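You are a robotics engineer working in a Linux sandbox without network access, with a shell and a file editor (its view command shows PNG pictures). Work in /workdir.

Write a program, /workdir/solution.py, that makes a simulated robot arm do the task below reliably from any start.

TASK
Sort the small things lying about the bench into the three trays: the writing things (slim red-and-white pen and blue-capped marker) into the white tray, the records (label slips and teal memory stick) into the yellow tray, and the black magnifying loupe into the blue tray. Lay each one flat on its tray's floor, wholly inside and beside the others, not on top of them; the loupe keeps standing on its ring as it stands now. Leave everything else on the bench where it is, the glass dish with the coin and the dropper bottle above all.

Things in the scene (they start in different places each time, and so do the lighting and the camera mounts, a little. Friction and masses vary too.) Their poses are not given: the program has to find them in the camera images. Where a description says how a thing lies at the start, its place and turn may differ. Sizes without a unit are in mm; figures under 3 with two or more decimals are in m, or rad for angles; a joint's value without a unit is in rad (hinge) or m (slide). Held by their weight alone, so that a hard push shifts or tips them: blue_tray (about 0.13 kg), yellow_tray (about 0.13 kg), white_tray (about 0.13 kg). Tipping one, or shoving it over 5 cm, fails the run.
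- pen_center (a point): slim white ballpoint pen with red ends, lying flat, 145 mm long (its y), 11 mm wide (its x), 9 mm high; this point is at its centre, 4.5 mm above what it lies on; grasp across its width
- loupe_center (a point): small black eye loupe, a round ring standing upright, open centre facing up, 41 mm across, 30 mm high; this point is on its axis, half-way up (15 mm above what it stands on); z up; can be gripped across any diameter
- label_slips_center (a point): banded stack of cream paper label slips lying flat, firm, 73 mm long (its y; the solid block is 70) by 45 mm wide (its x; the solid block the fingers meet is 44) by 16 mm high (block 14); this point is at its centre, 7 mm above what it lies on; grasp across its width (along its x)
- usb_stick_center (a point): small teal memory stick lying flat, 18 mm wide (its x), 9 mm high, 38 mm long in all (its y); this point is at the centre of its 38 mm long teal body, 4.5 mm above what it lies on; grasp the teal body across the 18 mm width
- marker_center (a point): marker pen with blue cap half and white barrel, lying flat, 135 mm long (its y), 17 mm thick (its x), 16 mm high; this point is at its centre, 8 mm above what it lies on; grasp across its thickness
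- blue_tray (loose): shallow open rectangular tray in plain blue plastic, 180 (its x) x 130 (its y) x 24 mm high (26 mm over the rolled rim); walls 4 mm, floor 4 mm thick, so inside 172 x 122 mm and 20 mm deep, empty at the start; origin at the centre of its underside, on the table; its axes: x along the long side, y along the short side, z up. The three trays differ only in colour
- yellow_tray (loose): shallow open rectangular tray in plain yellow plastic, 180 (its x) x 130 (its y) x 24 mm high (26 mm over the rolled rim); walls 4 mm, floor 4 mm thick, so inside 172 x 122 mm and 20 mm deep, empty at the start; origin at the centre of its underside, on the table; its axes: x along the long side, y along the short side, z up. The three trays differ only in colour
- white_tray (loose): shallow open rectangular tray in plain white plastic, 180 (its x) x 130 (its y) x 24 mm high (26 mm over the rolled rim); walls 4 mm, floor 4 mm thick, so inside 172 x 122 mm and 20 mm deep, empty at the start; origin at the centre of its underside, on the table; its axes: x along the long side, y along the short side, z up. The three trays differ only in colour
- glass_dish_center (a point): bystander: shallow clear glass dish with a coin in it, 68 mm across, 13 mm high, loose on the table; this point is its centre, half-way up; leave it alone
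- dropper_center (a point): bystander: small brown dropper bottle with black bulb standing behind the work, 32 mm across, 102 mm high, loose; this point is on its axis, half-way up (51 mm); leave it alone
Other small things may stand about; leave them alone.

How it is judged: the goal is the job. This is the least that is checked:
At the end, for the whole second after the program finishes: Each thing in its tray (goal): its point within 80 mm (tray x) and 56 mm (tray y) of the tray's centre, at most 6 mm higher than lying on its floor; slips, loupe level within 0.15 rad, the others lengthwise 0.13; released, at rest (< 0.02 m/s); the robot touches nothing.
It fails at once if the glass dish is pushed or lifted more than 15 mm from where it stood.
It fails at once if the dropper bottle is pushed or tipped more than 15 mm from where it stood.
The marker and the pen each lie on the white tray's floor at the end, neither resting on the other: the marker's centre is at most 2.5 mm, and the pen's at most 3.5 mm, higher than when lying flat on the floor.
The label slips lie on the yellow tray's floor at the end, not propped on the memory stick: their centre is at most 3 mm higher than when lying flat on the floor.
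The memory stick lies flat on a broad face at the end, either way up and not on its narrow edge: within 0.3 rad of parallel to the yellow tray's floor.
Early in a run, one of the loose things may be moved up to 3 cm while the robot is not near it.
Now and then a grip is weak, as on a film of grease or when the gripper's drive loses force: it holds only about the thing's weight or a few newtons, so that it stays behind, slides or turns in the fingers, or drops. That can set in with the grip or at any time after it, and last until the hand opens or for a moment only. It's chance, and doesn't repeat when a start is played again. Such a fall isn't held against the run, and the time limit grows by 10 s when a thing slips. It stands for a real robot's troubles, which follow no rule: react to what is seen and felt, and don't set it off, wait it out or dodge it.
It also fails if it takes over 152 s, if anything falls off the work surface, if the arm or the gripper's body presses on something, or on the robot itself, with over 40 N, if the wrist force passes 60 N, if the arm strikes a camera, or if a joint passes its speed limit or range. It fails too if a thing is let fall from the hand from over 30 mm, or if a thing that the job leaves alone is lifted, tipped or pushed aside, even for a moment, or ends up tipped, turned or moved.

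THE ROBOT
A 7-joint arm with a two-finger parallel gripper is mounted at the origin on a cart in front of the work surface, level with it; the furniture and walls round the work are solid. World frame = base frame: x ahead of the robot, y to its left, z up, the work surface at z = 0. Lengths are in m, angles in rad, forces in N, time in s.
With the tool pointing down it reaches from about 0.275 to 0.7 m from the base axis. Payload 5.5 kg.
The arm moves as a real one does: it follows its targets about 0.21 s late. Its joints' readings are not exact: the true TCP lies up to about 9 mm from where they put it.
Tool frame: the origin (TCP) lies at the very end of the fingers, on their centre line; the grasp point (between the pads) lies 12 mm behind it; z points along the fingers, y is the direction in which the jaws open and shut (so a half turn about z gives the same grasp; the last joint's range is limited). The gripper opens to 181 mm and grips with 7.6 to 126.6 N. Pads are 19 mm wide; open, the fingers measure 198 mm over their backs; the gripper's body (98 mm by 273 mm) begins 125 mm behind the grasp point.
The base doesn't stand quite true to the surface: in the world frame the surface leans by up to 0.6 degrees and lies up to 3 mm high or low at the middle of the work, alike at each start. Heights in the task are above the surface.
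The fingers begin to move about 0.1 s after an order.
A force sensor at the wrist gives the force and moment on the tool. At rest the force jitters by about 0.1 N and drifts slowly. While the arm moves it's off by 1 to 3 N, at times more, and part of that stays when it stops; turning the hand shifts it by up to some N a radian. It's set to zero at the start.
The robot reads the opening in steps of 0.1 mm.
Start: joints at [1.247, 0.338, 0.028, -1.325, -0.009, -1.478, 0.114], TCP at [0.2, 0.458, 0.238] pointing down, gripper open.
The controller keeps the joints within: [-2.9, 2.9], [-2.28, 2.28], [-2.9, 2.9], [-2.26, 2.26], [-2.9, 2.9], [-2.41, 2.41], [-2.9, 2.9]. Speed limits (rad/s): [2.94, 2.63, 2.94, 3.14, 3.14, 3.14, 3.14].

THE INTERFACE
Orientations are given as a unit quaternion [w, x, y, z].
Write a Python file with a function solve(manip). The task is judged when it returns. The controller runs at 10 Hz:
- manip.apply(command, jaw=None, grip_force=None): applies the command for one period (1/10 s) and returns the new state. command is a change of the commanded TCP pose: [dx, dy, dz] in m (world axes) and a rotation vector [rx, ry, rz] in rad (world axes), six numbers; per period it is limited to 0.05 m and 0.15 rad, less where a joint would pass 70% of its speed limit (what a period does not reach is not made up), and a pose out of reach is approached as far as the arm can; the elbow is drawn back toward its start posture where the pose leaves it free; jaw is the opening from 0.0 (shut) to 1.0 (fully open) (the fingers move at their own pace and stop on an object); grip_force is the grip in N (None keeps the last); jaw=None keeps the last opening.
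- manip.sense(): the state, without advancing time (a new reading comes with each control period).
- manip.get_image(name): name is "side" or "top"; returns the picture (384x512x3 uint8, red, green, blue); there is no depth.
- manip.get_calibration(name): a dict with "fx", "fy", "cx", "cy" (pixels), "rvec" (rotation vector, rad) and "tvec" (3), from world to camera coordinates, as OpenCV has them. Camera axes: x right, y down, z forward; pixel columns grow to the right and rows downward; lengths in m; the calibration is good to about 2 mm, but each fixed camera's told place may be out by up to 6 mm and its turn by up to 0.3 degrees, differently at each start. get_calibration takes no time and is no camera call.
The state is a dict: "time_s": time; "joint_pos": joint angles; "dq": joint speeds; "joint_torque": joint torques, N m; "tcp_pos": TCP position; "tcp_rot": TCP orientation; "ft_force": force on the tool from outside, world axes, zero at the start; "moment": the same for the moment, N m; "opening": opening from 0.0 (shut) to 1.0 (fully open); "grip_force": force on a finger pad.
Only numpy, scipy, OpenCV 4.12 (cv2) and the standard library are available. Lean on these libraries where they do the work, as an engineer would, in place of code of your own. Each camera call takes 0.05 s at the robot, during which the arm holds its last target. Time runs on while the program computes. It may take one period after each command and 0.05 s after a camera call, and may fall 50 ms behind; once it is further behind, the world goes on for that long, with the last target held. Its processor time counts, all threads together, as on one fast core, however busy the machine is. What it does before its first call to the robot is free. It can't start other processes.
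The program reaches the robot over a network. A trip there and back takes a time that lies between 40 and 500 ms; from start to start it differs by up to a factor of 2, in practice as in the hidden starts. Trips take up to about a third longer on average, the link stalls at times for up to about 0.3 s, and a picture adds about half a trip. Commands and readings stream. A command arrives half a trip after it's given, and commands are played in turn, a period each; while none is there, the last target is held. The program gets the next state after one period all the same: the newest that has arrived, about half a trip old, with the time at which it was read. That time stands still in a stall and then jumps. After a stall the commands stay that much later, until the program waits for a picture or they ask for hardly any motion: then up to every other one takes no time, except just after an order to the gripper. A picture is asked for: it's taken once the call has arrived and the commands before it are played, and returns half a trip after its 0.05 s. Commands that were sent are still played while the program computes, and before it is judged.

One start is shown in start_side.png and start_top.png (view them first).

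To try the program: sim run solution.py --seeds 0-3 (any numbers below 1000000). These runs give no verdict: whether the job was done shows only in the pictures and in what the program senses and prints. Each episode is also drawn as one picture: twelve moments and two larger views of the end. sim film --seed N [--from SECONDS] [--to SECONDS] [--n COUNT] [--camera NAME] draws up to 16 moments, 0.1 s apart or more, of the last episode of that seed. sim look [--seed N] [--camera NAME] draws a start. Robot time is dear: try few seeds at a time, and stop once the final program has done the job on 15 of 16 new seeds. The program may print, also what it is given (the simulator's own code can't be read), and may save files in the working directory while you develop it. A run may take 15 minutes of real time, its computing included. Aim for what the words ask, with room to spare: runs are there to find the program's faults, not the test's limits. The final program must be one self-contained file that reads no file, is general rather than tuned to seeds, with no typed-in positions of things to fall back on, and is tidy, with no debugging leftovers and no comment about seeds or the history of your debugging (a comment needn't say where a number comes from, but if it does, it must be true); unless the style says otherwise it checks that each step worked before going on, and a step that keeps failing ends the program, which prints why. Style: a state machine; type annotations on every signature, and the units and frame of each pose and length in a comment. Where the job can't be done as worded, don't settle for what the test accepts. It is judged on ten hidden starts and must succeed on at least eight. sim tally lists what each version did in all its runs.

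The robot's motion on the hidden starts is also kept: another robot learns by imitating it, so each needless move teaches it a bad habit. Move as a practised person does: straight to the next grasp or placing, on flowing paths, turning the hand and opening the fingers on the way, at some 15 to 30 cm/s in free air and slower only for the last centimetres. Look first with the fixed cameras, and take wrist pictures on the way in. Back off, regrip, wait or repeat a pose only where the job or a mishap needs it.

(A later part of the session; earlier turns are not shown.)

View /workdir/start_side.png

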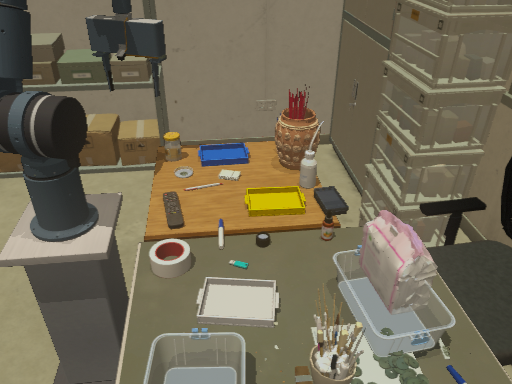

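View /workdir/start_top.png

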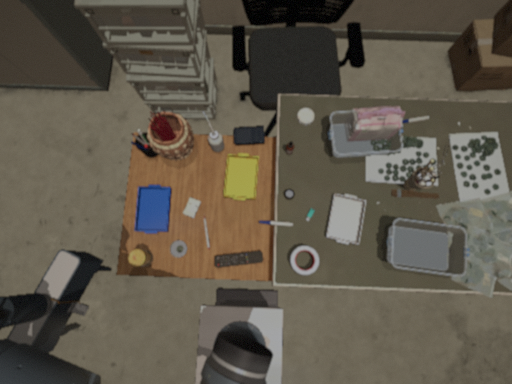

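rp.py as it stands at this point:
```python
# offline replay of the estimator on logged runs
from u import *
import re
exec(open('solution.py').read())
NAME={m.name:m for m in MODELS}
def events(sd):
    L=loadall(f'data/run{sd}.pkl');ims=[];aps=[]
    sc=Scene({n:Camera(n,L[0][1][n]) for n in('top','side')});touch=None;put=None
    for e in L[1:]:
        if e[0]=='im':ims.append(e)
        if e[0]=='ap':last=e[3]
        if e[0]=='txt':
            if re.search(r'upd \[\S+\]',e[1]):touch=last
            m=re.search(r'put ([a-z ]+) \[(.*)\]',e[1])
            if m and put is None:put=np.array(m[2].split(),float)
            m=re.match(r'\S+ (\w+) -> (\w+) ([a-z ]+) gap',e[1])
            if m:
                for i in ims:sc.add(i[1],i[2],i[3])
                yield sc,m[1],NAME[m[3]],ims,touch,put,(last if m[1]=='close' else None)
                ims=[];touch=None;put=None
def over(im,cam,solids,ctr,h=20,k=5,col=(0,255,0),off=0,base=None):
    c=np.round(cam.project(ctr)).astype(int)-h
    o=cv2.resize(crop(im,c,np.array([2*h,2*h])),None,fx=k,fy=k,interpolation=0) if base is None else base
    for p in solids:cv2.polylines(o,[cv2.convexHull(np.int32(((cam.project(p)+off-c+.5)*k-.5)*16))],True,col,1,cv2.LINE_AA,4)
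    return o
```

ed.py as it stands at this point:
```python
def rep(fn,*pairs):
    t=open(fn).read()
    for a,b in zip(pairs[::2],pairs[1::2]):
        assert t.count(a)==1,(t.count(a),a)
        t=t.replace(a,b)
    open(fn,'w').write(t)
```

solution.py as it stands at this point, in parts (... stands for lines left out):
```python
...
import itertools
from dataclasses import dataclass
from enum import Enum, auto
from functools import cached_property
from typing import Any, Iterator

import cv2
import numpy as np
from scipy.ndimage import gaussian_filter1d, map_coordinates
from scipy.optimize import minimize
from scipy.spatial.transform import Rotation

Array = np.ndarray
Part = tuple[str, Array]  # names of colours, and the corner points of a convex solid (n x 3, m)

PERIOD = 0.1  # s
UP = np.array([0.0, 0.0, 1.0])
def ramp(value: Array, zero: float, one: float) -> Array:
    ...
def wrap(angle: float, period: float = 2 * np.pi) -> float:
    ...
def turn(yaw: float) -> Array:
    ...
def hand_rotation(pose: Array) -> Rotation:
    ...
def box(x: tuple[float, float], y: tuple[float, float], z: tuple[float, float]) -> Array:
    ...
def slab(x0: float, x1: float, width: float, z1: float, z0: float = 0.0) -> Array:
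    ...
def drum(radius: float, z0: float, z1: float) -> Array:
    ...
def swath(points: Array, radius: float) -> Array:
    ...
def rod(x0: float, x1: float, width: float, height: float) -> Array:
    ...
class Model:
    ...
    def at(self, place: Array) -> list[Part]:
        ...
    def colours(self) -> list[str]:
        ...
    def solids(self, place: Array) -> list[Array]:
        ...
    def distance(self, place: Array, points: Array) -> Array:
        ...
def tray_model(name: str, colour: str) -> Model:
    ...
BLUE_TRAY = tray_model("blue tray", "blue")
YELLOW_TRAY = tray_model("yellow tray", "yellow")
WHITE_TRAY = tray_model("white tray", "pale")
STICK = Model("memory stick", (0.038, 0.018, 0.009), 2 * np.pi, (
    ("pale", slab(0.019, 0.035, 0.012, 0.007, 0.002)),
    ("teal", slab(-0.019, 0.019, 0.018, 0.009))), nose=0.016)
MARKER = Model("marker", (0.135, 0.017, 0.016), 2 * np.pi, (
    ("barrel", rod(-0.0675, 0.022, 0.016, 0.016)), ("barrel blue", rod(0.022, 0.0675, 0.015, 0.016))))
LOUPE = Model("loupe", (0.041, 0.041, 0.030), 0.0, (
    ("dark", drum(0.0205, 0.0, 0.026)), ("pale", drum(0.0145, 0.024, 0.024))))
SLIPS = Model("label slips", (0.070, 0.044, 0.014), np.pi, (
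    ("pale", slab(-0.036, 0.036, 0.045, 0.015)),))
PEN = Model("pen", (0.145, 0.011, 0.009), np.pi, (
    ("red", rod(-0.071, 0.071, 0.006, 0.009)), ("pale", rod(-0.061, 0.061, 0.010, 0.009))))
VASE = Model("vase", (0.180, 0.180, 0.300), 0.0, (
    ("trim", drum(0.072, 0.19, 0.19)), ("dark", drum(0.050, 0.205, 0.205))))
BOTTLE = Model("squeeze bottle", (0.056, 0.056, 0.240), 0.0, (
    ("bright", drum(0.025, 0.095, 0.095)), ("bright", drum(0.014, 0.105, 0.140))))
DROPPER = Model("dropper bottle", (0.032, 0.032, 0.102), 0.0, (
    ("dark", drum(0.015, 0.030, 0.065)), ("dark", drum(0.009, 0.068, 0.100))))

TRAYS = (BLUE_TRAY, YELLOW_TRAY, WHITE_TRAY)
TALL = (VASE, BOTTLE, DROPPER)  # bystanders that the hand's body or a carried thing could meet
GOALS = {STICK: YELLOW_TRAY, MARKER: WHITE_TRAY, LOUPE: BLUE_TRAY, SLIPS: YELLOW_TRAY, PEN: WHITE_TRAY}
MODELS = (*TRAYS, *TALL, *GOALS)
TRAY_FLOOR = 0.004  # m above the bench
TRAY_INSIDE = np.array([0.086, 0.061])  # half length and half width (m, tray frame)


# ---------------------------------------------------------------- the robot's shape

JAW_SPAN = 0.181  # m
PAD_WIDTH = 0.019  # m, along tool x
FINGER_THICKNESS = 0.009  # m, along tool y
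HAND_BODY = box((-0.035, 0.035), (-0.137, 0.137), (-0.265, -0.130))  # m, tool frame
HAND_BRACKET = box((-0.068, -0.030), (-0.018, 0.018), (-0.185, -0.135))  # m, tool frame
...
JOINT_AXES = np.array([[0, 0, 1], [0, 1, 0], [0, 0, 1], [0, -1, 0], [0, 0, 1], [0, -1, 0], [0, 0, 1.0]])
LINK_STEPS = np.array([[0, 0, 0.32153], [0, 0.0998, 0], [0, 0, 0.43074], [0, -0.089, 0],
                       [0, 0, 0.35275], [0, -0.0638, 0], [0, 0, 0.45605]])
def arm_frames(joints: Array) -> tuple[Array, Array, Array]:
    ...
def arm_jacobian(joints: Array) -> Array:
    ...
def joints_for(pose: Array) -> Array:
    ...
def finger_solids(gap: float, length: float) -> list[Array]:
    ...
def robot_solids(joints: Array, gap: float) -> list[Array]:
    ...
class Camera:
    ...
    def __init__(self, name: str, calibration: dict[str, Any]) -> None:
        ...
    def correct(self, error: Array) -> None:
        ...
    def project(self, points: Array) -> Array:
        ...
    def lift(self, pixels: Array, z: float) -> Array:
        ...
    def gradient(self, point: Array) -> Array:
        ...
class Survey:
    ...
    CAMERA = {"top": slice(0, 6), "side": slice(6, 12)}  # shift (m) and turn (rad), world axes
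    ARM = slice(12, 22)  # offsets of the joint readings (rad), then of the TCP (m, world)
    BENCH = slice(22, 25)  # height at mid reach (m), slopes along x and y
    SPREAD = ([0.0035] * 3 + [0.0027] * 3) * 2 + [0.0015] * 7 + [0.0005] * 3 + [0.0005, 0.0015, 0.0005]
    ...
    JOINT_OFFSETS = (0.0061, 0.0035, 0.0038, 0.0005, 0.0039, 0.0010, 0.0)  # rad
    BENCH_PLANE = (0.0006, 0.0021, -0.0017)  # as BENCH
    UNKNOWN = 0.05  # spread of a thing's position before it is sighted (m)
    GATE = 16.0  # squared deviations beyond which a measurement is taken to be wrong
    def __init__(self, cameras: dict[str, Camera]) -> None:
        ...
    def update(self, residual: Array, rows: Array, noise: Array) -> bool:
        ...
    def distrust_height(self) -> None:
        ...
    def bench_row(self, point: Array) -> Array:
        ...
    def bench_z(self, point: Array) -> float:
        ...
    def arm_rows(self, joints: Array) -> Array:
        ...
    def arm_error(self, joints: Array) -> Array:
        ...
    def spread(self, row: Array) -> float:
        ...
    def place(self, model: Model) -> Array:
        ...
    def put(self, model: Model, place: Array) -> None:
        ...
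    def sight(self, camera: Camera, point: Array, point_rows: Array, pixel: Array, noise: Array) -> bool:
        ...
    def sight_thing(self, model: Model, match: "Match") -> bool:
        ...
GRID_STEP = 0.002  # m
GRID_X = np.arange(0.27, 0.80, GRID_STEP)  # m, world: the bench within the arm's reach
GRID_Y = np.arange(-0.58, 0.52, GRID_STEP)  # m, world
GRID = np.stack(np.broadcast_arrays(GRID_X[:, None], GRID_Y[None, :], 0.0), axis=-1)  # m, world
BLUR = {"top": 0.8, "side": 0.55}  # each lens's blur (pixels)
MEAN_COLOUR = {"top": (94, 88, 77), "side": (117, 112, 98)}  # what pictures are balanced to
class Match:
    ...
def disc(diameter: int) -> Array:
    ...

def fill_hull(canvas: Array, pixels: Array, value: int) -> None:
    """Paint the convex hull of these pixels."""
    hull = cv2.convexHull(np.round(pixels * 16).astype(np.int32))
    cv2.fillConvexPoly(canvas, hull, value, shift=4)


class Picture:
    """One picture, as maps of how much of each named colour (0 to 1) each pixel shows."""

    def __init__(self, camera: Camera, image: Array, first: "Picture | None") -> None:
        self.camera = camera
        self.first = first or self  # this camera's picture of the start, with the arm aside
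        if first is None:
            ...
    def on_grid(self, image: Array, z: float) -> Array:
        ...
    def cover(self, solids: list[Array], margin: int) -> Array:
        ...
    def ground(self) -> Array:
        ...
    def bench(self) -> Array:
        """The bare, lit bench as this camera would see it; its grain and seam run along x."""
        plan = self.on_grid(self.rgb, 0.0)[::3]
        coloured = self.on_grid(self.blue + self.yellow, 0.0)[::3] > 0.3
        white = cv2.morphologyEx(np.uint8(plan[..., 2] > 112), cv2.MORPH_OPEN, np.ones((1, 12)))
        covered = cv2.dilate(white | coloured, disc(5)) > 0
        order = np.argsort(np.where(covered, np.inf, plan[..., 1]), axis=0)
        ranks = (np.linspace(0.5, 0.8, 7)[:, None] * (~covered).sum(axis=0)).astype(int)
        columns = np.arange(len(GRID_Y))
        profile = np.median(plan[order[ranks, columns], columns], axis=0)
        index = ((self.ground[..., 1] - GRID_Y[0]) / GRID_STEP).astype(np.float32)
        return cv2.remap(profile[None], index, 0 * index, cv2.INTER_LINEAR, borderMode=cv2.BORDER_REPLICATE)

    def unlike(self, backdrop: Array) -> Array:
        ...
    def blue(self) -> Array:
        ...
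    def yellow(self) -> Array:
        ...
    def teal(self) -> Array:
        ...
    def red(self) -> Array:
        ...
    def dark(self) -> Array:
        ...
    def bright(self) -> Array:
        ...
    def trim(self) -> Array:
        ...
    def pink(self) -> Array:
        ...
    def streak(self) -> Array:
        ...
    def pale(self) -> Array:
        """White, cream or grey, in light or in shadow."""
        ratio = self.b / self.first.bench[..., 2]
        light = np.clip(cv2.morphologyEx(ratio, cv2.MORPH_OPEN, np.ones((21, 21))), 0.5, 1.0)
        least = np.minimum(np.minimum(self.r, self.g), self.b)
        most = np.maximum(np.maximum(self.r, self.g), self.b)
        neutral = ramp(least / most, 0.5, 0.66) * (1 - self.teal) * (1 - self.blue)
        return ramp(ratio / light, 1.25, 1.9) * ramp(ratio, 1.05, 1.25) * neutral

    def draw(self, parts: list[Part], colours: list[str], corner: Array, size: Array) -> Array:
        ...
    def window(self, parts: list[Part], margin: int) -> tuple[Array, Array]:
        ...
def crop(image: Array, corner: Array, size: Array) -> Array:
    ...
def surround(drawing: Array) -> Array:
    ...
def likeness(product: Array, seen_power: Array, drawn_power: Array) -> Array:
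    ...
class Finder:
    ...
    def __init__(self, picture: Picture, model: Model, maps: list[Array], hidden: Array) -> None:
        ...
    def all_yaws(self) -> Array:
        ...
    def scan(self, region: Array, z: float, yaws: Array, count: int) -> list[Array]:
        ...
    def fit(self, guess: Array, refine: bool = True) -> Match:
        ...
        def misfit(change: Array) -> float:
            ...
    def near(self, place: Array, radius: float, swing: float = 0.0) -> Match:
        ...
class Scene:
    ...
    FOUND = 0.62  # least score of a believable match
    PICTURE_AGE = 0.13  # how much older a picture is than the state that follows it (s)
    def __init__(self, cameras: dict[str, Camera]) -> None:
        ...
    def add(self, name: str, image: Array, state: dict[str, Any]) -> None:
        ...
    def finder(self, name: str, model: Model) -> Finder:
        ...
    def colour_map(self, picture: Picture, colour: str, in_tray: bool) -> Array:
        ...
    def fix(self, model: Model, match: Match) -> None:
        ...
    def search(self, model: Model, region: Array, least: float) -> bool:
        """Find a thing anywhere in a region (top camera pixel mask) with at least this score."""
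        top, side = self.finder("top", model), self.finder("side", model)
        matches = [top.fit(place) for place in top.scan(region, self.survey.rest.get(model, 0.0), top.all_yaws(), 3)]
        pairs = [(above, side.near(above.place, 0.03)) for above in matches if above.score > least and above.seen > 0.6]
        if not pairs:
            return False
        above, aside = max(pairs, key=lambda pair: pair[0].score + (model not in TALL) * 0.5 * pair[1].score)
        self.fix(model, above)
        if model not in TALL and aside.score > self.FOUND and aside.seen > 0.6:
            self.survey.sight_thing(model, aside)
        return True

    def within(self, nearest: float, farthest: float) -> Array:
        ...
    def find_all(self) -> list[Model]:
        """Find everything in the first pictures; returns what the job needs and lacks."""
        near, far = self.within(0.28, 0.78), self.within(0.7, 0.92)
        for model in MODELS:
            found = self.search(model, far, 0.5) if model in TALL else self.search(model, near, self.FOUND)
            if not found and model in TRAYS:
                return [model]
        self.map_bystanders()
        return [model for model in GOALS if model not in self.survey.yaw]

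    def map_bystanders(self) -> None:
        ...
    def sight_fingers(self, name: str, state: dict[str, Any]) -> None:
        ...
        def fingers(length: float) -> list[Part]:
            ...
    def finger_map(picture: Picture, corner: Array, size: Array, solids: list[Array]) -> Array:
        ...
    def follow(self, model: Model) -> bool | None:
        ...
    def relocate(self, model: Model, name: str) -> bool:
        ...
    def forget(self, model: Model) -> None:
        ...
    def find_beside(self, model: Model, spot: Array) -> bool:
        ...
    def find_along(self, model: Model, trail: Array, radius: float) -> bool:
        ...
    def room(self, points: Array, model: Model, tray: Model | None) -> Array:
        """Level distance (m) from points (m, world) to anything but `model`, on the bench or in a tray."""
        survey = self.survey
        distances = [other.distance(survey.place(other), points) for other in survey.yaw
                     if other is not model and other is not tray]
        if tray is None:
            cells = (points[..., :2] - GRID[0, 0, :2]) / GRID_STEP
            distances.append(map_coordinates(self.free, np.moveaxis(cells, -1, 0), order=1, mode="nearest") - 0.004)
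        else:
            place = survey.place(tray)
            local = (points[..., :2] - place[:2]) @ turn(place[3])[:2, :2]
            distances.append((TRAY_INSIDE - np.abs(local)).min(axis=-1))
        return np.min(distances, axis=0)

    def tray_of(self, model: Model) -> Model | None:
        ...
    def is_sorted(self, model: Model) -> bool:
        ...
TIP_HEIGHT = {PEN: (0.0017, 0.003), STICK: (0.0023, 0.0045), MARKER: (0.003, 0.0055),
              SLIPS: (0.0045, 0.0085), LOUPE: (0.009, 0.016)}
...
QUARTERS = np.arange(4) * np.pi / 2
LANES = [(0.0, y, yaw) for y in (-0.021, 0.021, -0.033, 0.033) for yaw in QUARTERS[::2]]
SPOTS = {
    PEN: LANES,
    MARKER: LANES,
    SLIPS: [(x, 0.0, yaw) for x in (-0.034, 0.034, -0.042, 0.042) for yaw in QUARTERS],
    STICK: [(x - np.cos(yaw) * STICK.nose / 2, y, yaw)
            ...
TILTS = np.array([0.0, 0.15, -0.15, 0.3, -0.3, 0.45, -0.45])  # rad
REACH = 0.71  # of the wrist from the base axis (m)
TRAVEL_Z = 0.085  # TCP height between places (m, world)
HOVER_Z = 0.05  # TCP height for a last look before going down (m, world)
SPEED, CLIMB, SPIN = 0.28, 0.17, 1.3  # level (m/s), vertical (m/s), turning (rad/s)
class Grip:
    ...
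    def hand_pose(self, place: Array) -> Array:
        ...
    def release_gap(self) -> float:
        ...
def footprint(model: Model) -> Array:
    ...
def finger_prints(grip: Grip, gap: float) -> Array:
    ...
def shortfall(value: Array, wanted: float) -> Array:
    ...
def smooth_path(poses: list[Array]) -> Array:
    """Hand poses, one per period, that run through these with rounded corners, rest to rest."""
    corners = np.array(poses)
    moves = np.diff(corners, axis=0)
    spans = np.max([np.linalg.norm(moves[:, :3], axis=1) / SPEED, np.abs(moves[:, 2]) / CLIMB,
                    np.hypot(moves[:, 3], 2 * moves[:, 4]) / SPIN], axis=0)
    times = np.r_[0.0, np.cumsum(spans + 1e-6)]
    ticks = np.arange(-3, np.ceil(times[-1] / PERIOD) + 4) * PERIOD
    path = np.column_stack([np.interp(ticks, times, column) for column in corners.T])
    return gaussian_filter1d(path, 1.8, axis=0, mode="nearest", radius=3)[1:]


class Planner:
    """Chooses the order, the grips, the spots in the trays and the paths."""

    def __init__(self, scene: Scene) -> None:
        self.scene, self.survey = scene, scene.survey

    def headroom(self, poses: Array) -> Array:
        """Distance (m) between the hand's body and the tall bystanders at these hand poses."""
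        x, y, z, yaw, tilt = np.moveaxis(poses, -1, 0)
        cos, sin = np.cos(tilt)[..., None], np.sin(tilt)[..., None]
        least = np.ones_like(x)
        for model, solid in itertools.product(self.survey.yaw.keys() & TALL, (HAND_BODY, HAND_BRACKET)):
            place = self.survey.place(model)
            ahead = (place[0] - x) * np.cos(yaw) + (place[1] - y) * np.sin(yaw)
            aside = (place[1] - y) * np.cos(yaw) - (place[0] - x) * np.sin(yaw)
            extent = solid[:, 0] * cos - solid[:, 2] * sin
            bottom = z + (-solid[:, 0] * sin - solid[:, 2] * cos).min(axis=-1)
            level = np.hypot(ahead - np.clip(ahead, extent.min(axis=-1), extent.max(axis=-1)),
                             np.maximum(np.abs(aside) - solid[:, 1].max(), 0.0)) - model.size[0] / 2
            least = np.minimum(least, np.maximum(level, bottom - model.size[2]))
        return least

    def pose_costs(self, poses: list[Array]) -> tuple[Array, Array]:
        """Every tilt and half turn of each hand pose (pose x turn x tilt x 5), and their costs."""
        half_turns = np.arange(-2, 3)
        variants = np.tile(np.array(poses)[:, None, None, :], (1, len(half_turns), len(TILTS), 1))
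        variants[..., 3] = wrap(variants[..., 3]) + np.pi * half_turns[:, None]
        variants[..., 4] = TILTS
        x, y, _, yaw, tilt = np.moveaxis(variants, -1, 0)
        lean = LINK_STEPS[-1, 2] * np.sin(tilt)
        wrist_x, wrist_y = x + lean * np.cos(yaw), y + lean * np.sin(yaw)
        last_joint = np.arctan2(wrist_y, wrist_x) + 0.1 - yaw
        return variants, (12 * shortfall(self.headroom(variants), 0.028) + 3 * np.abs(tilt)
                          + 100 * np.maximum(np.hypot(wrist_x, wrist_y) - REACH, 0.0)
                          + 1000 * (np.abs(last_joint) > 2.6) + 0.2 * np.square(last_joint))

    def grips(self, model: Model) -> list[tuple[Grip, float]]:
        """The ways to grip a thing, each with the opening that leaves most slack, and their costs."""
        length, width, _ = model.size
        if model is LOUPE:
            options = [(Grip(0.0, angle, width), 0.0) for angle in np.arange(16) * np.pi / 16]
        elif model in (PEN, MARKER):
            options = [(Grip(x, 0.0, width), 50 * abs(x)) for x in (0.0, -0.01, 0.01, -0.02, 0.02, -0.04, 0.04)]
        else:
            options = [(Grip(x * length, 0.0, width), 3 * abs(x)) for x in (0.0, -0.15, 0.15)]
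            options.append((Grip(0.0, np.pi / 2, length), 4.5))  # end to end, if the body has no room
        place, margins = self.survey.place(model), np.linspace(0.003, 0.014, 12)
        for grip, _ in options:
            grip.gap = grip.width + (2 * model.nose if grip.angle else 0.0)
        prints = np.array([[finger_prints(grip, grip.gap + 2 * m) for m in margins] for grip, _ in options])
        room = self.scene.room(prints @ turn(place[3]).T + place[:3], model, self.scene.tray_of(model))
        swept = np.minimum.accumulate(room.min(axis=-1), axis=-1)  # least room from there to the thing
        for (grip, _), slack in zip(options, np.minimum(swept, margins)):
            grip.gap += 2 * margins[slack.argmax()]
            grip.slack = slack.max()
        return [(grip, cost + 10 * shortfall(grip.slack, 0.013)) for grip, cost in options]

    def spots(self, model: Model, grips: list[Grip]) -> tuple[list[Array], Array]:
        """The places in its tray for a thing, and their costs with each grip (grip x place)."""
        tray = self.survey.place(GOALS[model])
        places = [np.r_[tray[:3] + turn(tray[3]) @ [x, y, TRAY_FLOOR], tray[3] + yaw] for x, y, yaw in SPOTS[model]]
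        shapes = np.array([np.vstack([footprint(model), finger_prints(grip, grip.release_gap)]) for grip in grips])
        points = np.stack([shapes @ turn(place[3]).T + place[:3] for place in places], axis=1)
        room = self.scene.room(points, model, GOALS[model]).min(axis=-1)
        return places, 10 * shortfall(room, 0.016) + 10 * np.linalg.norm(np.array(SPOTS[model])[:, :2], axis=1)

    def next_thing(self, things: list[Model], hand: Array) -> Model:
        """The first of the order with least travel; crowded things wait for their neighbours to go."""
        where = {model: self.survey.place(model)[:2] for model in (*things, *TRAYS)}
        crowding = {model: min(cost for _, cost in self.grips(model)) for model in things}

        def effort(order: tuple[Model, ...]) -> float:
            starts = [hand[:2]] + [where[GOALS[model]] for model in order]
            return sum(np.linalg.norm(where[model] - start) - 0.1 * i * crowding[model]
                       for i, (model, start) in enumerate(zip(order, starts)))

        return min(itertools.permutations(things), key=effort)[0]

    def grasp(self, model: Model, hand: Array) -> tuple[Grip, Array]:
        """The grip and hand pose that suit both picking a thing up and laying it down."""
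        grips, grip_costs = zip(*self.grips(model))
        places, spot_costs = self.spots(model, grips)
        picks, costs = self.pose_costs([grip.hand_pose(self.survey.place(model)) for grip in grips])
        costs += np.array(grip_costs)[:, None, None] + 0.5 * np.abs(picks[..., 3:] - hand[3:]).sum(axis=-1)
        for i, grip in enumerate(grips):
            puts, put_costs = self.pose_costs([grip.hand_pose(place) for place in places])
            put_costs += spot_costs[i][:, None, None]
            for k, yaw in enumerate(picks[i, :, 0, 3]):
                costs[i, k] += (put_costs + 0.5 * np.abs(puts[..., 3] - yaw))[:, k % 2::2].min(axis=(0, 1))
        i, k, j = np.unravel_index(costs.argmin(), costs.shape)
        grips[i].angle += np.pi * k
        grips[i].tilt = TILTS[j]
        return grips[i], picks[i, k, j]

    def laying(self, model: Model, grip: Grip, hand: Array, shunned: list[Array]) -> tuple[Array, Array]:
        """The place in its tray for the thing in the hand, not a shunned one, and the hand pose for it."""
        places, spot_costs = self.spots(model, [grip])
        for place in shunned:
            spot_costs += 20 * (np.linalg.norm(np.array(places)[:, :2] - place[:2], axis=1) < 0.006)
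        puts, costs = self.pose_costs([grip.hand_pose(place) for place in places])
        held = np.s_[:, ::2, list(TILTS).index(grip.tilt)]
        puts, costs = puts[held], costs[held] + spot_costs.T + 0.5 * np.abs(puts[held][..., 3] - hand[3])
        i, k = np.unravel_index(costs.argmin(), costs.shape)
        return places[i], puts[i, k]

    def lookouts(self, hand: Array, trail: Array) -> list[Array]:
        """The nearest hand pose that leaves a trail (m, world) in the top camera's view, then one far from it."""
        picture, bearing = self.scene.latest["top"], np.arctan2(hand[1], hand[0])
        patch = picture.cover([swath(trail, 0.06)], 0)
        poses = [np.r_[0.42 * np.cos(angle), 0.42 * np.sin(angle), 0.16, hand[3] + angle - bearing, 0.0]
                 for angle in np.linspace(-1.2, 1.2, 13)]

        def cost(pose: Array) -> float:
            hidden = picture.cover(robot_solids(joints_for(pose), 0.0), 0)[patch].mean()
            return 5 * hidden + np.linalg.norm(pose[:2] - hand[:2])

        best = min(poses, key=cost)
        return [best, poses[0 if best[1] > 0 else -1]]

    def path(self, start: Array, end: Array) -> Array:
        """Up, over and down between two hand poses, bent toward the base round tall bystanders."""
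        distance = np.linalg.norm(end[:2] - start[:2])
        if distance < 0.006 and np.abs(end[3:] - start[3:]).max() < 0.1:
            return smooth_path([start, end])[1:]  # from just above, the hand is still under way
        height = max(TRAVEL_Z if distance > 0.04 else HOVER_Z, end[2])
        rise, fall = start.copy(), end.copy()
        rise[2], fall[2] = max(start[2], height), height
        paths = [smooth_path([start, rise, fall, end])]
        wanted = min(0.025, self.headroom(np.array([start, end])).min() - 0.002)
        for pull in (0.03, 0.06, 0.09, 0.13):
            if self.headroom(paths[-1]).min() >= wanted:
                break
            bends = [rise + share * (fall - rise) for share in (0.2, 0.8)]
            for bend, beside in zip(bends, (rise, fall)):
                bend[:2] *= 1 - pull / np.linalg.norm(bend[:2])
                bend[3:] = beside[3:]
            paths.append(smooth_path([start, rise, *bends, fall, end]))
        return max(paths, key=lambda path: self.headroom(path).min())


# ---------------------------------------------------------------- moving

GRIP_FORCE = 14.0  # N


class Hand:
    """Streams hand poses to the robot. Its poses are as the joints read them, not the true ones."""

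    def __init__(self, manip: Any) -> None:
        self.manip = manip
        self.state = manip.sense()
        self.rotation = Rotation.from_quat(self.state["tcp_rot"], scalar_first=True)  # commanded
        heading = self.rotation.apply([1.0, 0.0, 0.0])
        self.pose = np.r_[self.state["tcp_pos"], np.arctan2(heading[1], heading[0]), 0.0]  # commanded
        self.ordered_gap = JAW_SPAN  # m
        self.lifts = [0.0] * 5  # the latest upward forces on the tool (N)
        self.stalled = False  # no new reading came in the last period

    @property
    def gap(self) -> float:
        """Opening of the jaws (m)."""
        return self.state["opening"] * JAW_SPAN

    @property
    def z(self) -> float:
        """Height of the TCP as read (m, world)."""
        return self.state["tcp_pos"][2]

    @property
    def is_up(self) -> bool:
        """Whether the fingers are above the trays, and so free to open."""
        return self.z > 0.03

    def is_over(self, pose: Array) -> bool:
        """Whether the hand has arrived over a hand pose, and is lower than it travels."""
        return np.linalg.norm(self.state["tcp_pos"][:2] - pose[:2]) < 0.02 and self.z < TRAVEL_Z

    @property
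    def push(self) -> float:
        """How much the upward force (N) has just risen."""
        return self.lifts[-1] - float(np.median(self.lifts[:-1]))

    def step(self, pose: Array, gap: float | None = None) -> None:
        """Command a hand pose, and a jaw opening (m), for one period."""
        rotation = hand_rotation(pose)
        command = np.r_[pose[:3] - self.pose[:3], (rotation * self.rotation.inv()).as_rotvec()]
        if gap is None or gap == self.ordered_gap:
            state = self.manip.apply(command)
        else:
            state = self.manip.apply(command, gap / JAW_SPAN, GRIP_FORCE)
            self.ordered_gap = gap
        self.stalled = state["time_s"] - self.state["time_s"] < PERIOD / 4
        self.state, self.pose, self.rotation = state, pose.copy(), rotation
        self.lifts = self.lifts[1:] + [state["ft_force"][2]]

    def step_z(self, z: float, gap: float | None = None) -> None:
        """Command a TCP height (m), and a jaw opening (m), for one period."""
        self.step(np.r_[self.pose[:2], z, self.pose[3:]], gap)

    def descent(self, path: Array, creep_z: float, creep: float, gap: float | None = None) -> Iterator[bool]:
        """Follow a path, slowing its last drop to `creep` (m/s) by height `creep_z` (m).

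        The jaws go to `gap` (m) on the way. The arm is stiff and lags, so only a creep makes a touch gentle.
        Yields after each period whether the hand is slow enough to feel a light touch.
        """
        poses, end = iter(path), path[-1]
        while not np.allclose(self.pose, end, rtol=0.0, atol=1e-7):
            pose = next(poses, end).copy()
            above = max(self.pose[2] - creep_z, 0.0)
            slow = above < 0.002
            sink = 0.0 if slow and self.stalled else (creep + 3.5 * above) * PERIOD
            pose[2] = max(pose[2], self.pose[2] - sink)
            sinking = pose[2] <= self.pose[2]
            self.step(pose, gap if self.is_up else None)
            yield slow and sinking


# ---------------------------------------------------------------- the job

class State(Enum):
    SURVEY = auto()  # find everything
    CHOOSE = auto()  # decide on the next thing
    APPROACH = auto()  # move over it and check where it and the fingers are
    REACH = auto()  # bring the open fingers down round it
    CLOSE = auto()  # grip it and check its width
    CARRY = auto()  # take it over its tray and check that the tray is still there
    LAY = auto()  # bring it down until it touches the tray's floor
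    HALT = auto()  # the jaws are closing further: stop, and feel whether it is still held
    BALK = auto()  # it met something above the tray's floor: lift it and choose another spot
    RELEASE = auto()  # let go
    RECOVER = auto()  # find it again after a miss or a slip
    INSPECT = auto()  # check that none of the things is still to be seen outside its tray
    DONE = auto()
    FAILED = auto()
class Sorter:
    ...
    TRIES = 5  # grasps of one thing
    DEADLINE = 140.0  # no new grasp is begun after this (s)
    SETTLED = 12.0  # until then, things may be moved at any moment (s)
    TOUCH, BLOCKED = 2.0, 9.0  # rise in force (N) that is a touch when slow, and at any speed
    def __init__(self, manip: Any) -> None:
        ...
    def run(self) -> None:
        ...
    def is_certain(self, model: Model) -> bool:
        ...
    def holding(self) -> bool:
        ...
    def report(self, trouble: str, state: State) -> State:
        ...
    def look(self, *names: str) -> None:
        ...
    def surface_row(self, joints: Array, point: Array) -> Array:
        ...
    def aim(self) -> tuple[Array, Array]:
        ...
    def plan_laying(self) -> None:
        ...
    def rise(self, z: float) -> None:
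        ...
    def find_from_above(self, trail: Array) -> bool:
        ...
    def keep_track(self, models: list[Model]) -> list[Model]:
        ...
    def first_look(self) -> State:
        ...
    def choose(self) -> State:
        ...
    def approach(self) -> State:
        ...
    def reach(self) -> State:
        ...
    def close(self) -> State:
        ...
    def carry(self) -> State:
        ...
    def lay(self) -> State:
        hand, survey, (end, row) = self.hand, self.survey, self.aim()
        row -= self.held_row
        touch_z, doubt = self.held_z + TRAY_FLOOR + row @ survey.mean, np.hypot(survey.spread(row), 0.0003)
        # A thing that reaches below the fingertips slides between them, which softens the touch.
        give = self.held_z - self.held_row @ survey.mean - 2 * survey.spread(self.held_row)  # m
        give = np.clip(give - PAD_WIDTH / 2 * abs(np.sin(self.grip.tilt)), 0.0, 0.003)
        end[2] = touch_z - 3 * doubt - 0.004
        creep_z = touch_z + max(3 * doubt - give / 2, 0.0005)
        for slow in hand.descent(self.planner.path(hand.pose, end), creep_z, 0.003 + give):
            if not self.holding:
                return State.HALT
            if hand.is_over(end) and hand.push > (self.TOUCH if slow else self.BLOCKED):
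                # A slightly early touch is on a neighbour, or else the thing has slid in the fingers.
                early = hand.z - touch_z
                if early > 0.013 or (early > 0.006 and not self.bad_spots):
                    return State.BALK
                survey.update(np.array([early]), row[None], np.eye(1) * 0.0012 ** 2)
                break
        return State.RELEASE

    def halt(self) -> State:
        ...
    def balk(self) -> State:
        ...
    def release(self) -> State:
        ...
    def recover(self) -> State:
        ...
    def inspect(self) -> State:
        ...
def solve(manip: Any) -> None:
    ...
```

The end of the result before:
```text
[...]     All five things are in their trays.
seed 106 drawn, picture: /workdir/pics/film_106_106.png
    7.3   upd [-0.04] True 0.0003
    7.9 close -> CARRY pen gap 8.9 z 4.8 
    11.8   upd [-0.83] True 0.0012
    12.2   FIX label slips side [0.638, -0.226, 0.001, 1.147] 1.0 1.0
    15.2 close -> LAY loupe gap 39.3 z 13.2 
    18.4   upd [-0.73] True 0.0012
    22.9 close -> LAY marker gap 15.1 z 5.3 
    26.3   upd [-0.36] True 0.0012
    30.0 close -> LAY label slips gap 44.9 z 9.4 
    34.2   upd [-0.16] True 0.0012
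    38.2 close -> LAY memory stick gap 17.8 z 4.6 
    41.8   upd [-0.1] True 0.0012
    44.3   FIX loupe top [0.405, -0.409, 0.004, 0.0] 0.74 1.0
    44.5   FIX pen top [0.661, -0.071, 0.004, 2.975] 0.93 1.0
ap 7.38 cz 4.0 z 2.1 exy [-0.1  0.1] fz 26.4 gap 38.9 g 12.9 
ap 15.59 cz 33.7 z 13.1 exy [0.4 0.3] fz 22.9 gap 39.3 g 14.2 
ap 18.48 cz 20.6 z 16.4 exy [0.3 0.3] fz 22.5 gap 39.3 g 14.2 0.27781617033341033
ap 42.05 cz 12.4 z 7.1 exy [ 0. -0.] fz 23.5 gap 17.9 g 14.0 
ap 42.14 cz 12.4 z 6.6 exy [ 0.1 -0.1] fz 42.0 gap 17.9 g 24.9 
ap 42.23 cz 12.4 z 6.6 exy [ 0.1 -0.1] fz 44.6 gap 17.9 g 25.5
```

```bash
cd /workdir; cat > t9.py <<'E'
from rp import *
o=[]
for s in [*range(16),*range(200,260)]:
    d=load(s);sc=Scene({n:Camera(n,d[n+'_cal']) for n in('top','side')})
    for n in('top','side'): sc.add(n,d[n][0],d['s'])
    for t in TRAYS:f=sc.search(t,sc.within(.28,.78),.62)
    k=sc.finder('top',t).fit(sc.survey.place(t)).score if f else 0
    if k<.92:
        print(s,k,f and sc.survey.place(t));p=sc.latest['top'];o.append(np.hstack([np.uint8(x.clip(0,255))[80:320,90:490] for x in (p.rgb,p.bench,np.dstack([p.pale*255]*3))]))
save('m.png',np.vstack(o))
E
python3 t9.py
```

View /workdir/m.png

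```text
203 0.9089607000350952 [ 0.4122809  -0.63086494  0.00145725 -0.2046406 ]
205 0 False
231 0.9126132130622864 [ 0.57236851 -0.39919899  0.00147374  0.1516607 ]
234 0.8988093137741089 [ 0.4064401  -0.66641198  0.00157209  1.43575543]
```

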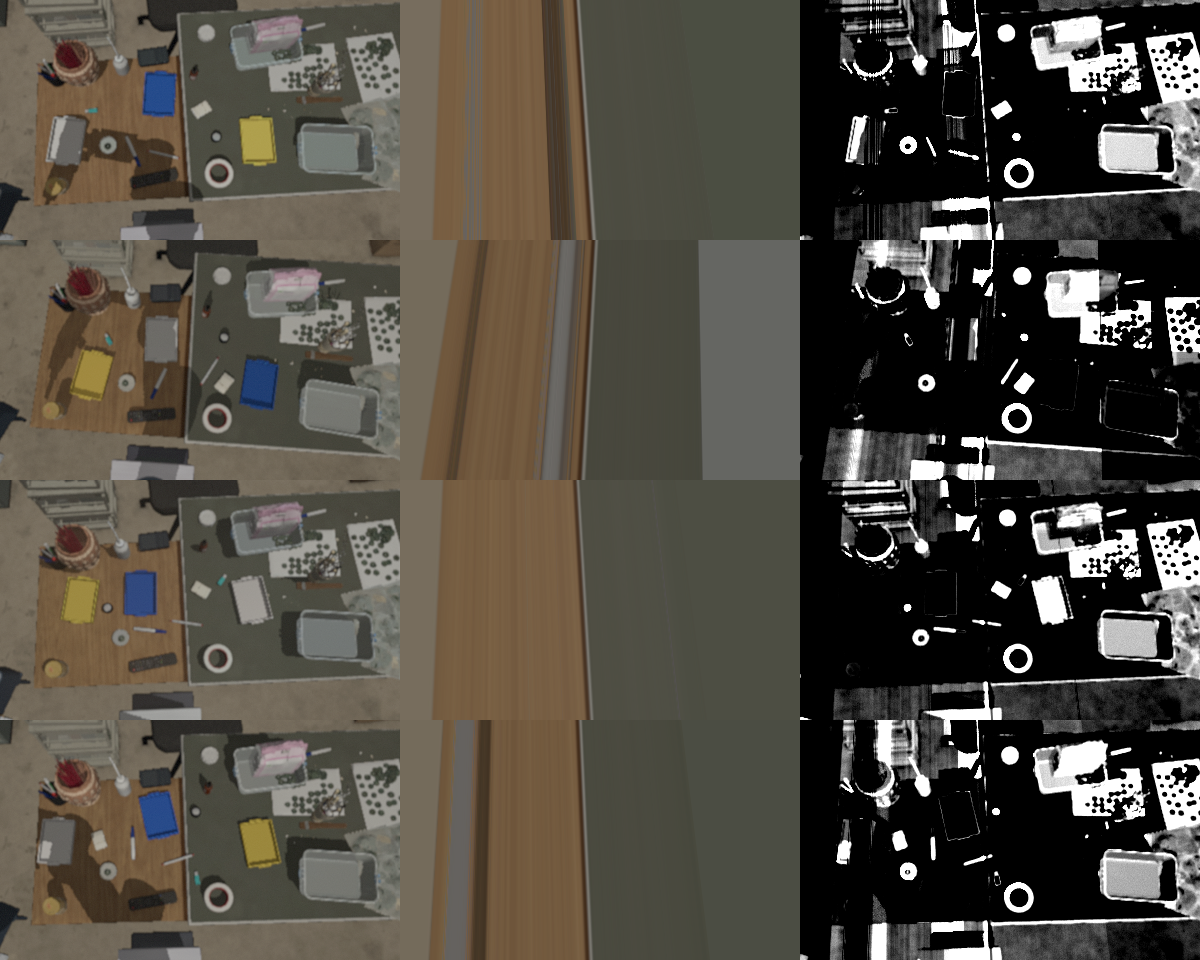

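```bash
cd /workdir; python3 - <<'E'
from ed import rep
rep('solution.py','''        covered = cv2.dilate(white | coloured, disc(5)) > 0
''','''        brown = (woodiness(plan) > 0.5) & ~coloured
        wooden = brown.mean(axis=0) > 0.2  # one value for each y
        covered = (cv2.dilate(white | coloured, disc(5)) > 0) | (wooden & ~brown)
''','''        index = ((self.ground''','''        for surface in (wooden, ~wooden):  # away from its edges, each surface has one colour
            inner = minimum_filter1d(surface, 25)
            if inner.any():
                profile[inner] = percentile_filter(profile[inner], 60, size=(inner.sum() * 2 // 3 + 1, 1))
        index = ((self.ground''','map_coordinates\nfrom','map_coordinates, minimum_filter1d, percentile_filter\nfrom',
'''class Picture:''','''def woodiness(rgb: Array) -> Array:
    """How brown (0 to 1) colours are, in light or in shadow."""
    return ramp(rgb[..., 0] / rgb[..., 1], 1.1, 1.25)


class Picture:''',
'''        return ramp(ratio / light, 1.25, 1.9) * ramp(ratio, 1.05, 1.25) * neutral
''','''        lighter = ramp(ratio / light, 1.25, 1.9)
        greyer = ramp(least / most, 0.7, 0.85) * woodiness(self.first.bench)
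        return np.maximum(lighter, greyer) * ramp(ratio, 1.05, 1.25) * neutral
''','its grain and seam run along x','the seam between its surfaces runs along x',
'MODELS = (*TRAYS, *TALL, *GOALS)','MODELS = (*TRAYS, *GOALS, *TALL)  # in the order of search; each hides its pixels from the later ones',
'''        pairs = [(above, side.near(above.place, 0.03)) for above in matches if above.score > least and above.seen > 0.6]
''','''        pairs = [(above, side.near(above.place, 0.03)) for above in matches
                 if above.score > least and above.seen > 0.6 and above.place[1] > GRID_Y[0]]
''','''        above, aside = max(pairs, key=lambda pair: pair[0].score + (model not in TALL) * 0.5 * pair[1].score)
''','''        side_weight = 0.0 if model in (VASE, BOTTLE) else 0.5  # those two are modelled as seen from above
        above, aside = max(pairs, key=lambda pair: pair[0].score + side_weight * pair[1].score)
''','self.within(0.28, 0.78), self.within(0.7, 0.92)','self.within(0.28, 0.77), self.within(0.7, 0.92)',
'''        end[2] = touch_z - 3 * doubt - 0.004
''','''        end[2] = touch_z - 2.5 * doubt  # no deeper, so that the force stays small if the link stalls
''','''        for slow in hand.descent(self.planner.path(hand.pose, end), creep_z, 0.003 + give):
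''','''        descent = hand.descent(self.planner.path(hand.pose, end), creep_z, 0.003 + give)
        for slow in itertools.chain(descent, hand.settling()):
''','''0.0012 ** 2)
                break
        return State.RELEASE
''','''0.0012 ** 2)
                return State.RELEASE
        return State.RELEASE if hand.is_over(end) and hand.z < touch_z + 0.003 else State.BALK
''','''            yield slow and sinking
''','''            yield slow and sinking

    def settling(self) -> Iterator[bool]:
        """Hold the command while the arm sinks the last of the way; yields as `descent` does."""
        for _ in range(6):
            if self.z < self.pose[2] + 0.0007:
                return
            self.step(self.pose)
            yield True
''','bring it down until it touches the tray\'s floor','bring it down onto the tray\'s floor')
rep('t8.py','<.03\n','<(.1 if m in TRAYS else .03)\n')
E
OMP_NUM_THREADS=1 python3 t8.py; cp m.png m2.png; python3 tv.py | tail -8
```

View /workdir/m2.png

```text
blue tray min [ 0.93  0.81  0.    0.38 -0.46  0.55] max [0.97 0.97 0.   0.68 0.4  0.72] worst margins [(243, 0.93, 0.95, 0.0), (105, 0.94, 0.96, 0.0), (15, 0.94, 0.96, 0.0)]
yellow tray min [ 0.95  0.86  0.    0.38 -0.48  0.53] max [0.97 0.97 0.   0.68 0.42 0.72] worst margins [(229, 0.95, 0.87, 0.0), (215, 0.96, 0.97, 0.0), (254, 0.96, 0.97, 0.0)]
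white tray min [ 0.92  0.8   0.    0.38 -0.48  0.55] max [0.97 0.97 0.   0.68 0.42 0.72] worst margins [(231, 0.92, 0.95, 0.0), (219, 0.93, 0.81, 0.0), (255, 0.93, 0.8, 0.0)]
memory stick min [ 0.68  0.74  0.    0.41 -0.31  0.44] max [0.95 0.94 0.   0.69 0.27 0.72] worst margins [(222, 0.68, 0.78, 0.0), (212, 0.69, 0.79, 0.0), (213, 0.71, 0.82, 0.0)]
marker min [ 0.75  0.69  0.    0.39 -0.21  0.42] max [0.94 0.93 0.85 0.58 0.18 0.61] worst margins [(219, 0.75, 0.69, 0.73), (2, 0.92, 0.9, 0.85), (200, 0.87, 0.89, 0.77)]
loupe min [ 0.71  0.69  0.    0.42 -0.33  0.45] max [0.89 0.96 0.   0.69 0.26 0.72] worst margins [(215, 0.71, 0.79, 0.0), (257, 0.75, 0.9, 0.0), (235, 0.76, 0.92, 0.0)]
label slips min [ 0.94  0.88  0.8   0.43 -0.33  0.46] max [0.97 0.97 0.87 0.71 0.27 0.72] worst margins [(205, 0.94, 0.96, 0.87), (223, 0.95, 0.95, 0.87), (106, 0.95, 0.94, 0.86)]
pen min [ 0.76  0.    0.    0.4  -0.28  0.42] max [0.96 0.93 0.89 0.69 0.24 0.7 ] worst margins [(203, 0.76, 0.0, 0.75), (106, 0.94, 0.85, 0.89), (12, 0.89, 0.9, 0.83)]
vase min [0.64 0.   0.   0.78 0.3  0.84] max [0.74 0.68 0.67 0.8  0.32 0.86] worst margins [(210, 0.71, 0.0, 0.67), (11, 0.69, 0.56, 0.66), (201, 0.68, 0.0, 0.63)]
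   off []
squeeze bottle min [0.72 0.   0.   0.79 0.13 0.8 ] max [0.94 0.   0.   0.81 0.15 0.82] worst margins [(257, 0.72, 0.0, 0.0), (11, 0.76, 0.0, 0.0), (215, 0.83, 0.0, 0.0)]
   off []
dropper bottle min [ 0.76  0.    0.7   0.72 -0.23  0.74] max [0.97 0.82 0.89 0.81 0.05 0.84] worst margins [(258, 0.76, 0.0, 0.81), (229, 0.84, 0.62, 0.85), (227, 0.82, 0.0, 0.82)]
blue tray 16 [ 0.5  0.3 -0.2 -0.1  0. ] [0.5 1.  0.7 1.  0.7]
yellow tray 16 [0.2 1.2 0.  1.3 0. ] [0.5 4.4 0.5 4.3 0.9]
white tray 16 [-0.5 -0.1 -0.  -0.2  0.4] [0.8 0.9 1.  0.9 0.5]
memory stick 15 [-0.2 -0.8 -0.5  0.5 -0.9] [0.9 1.8 1.5 1.5 5.7]
marker 16 [-0.2 -0.3 -0.3  0.2  0.2] [1.2 1.9 2.1 0.8 1. ]
loupe 16 [ 0.7 -1.   0.7 -1.   0. ] [0.6 1.6 0.6 1.6 0. ]
label slips 16 [-0.2  0.3 -0.1  0.2  0.9] [0.6 1.5 1.2 1.  1.6]
pen 16 [-0.3  1.8  2.   0.3 -0.1] [1.  2.5 2.5 0.6 0.5]
```

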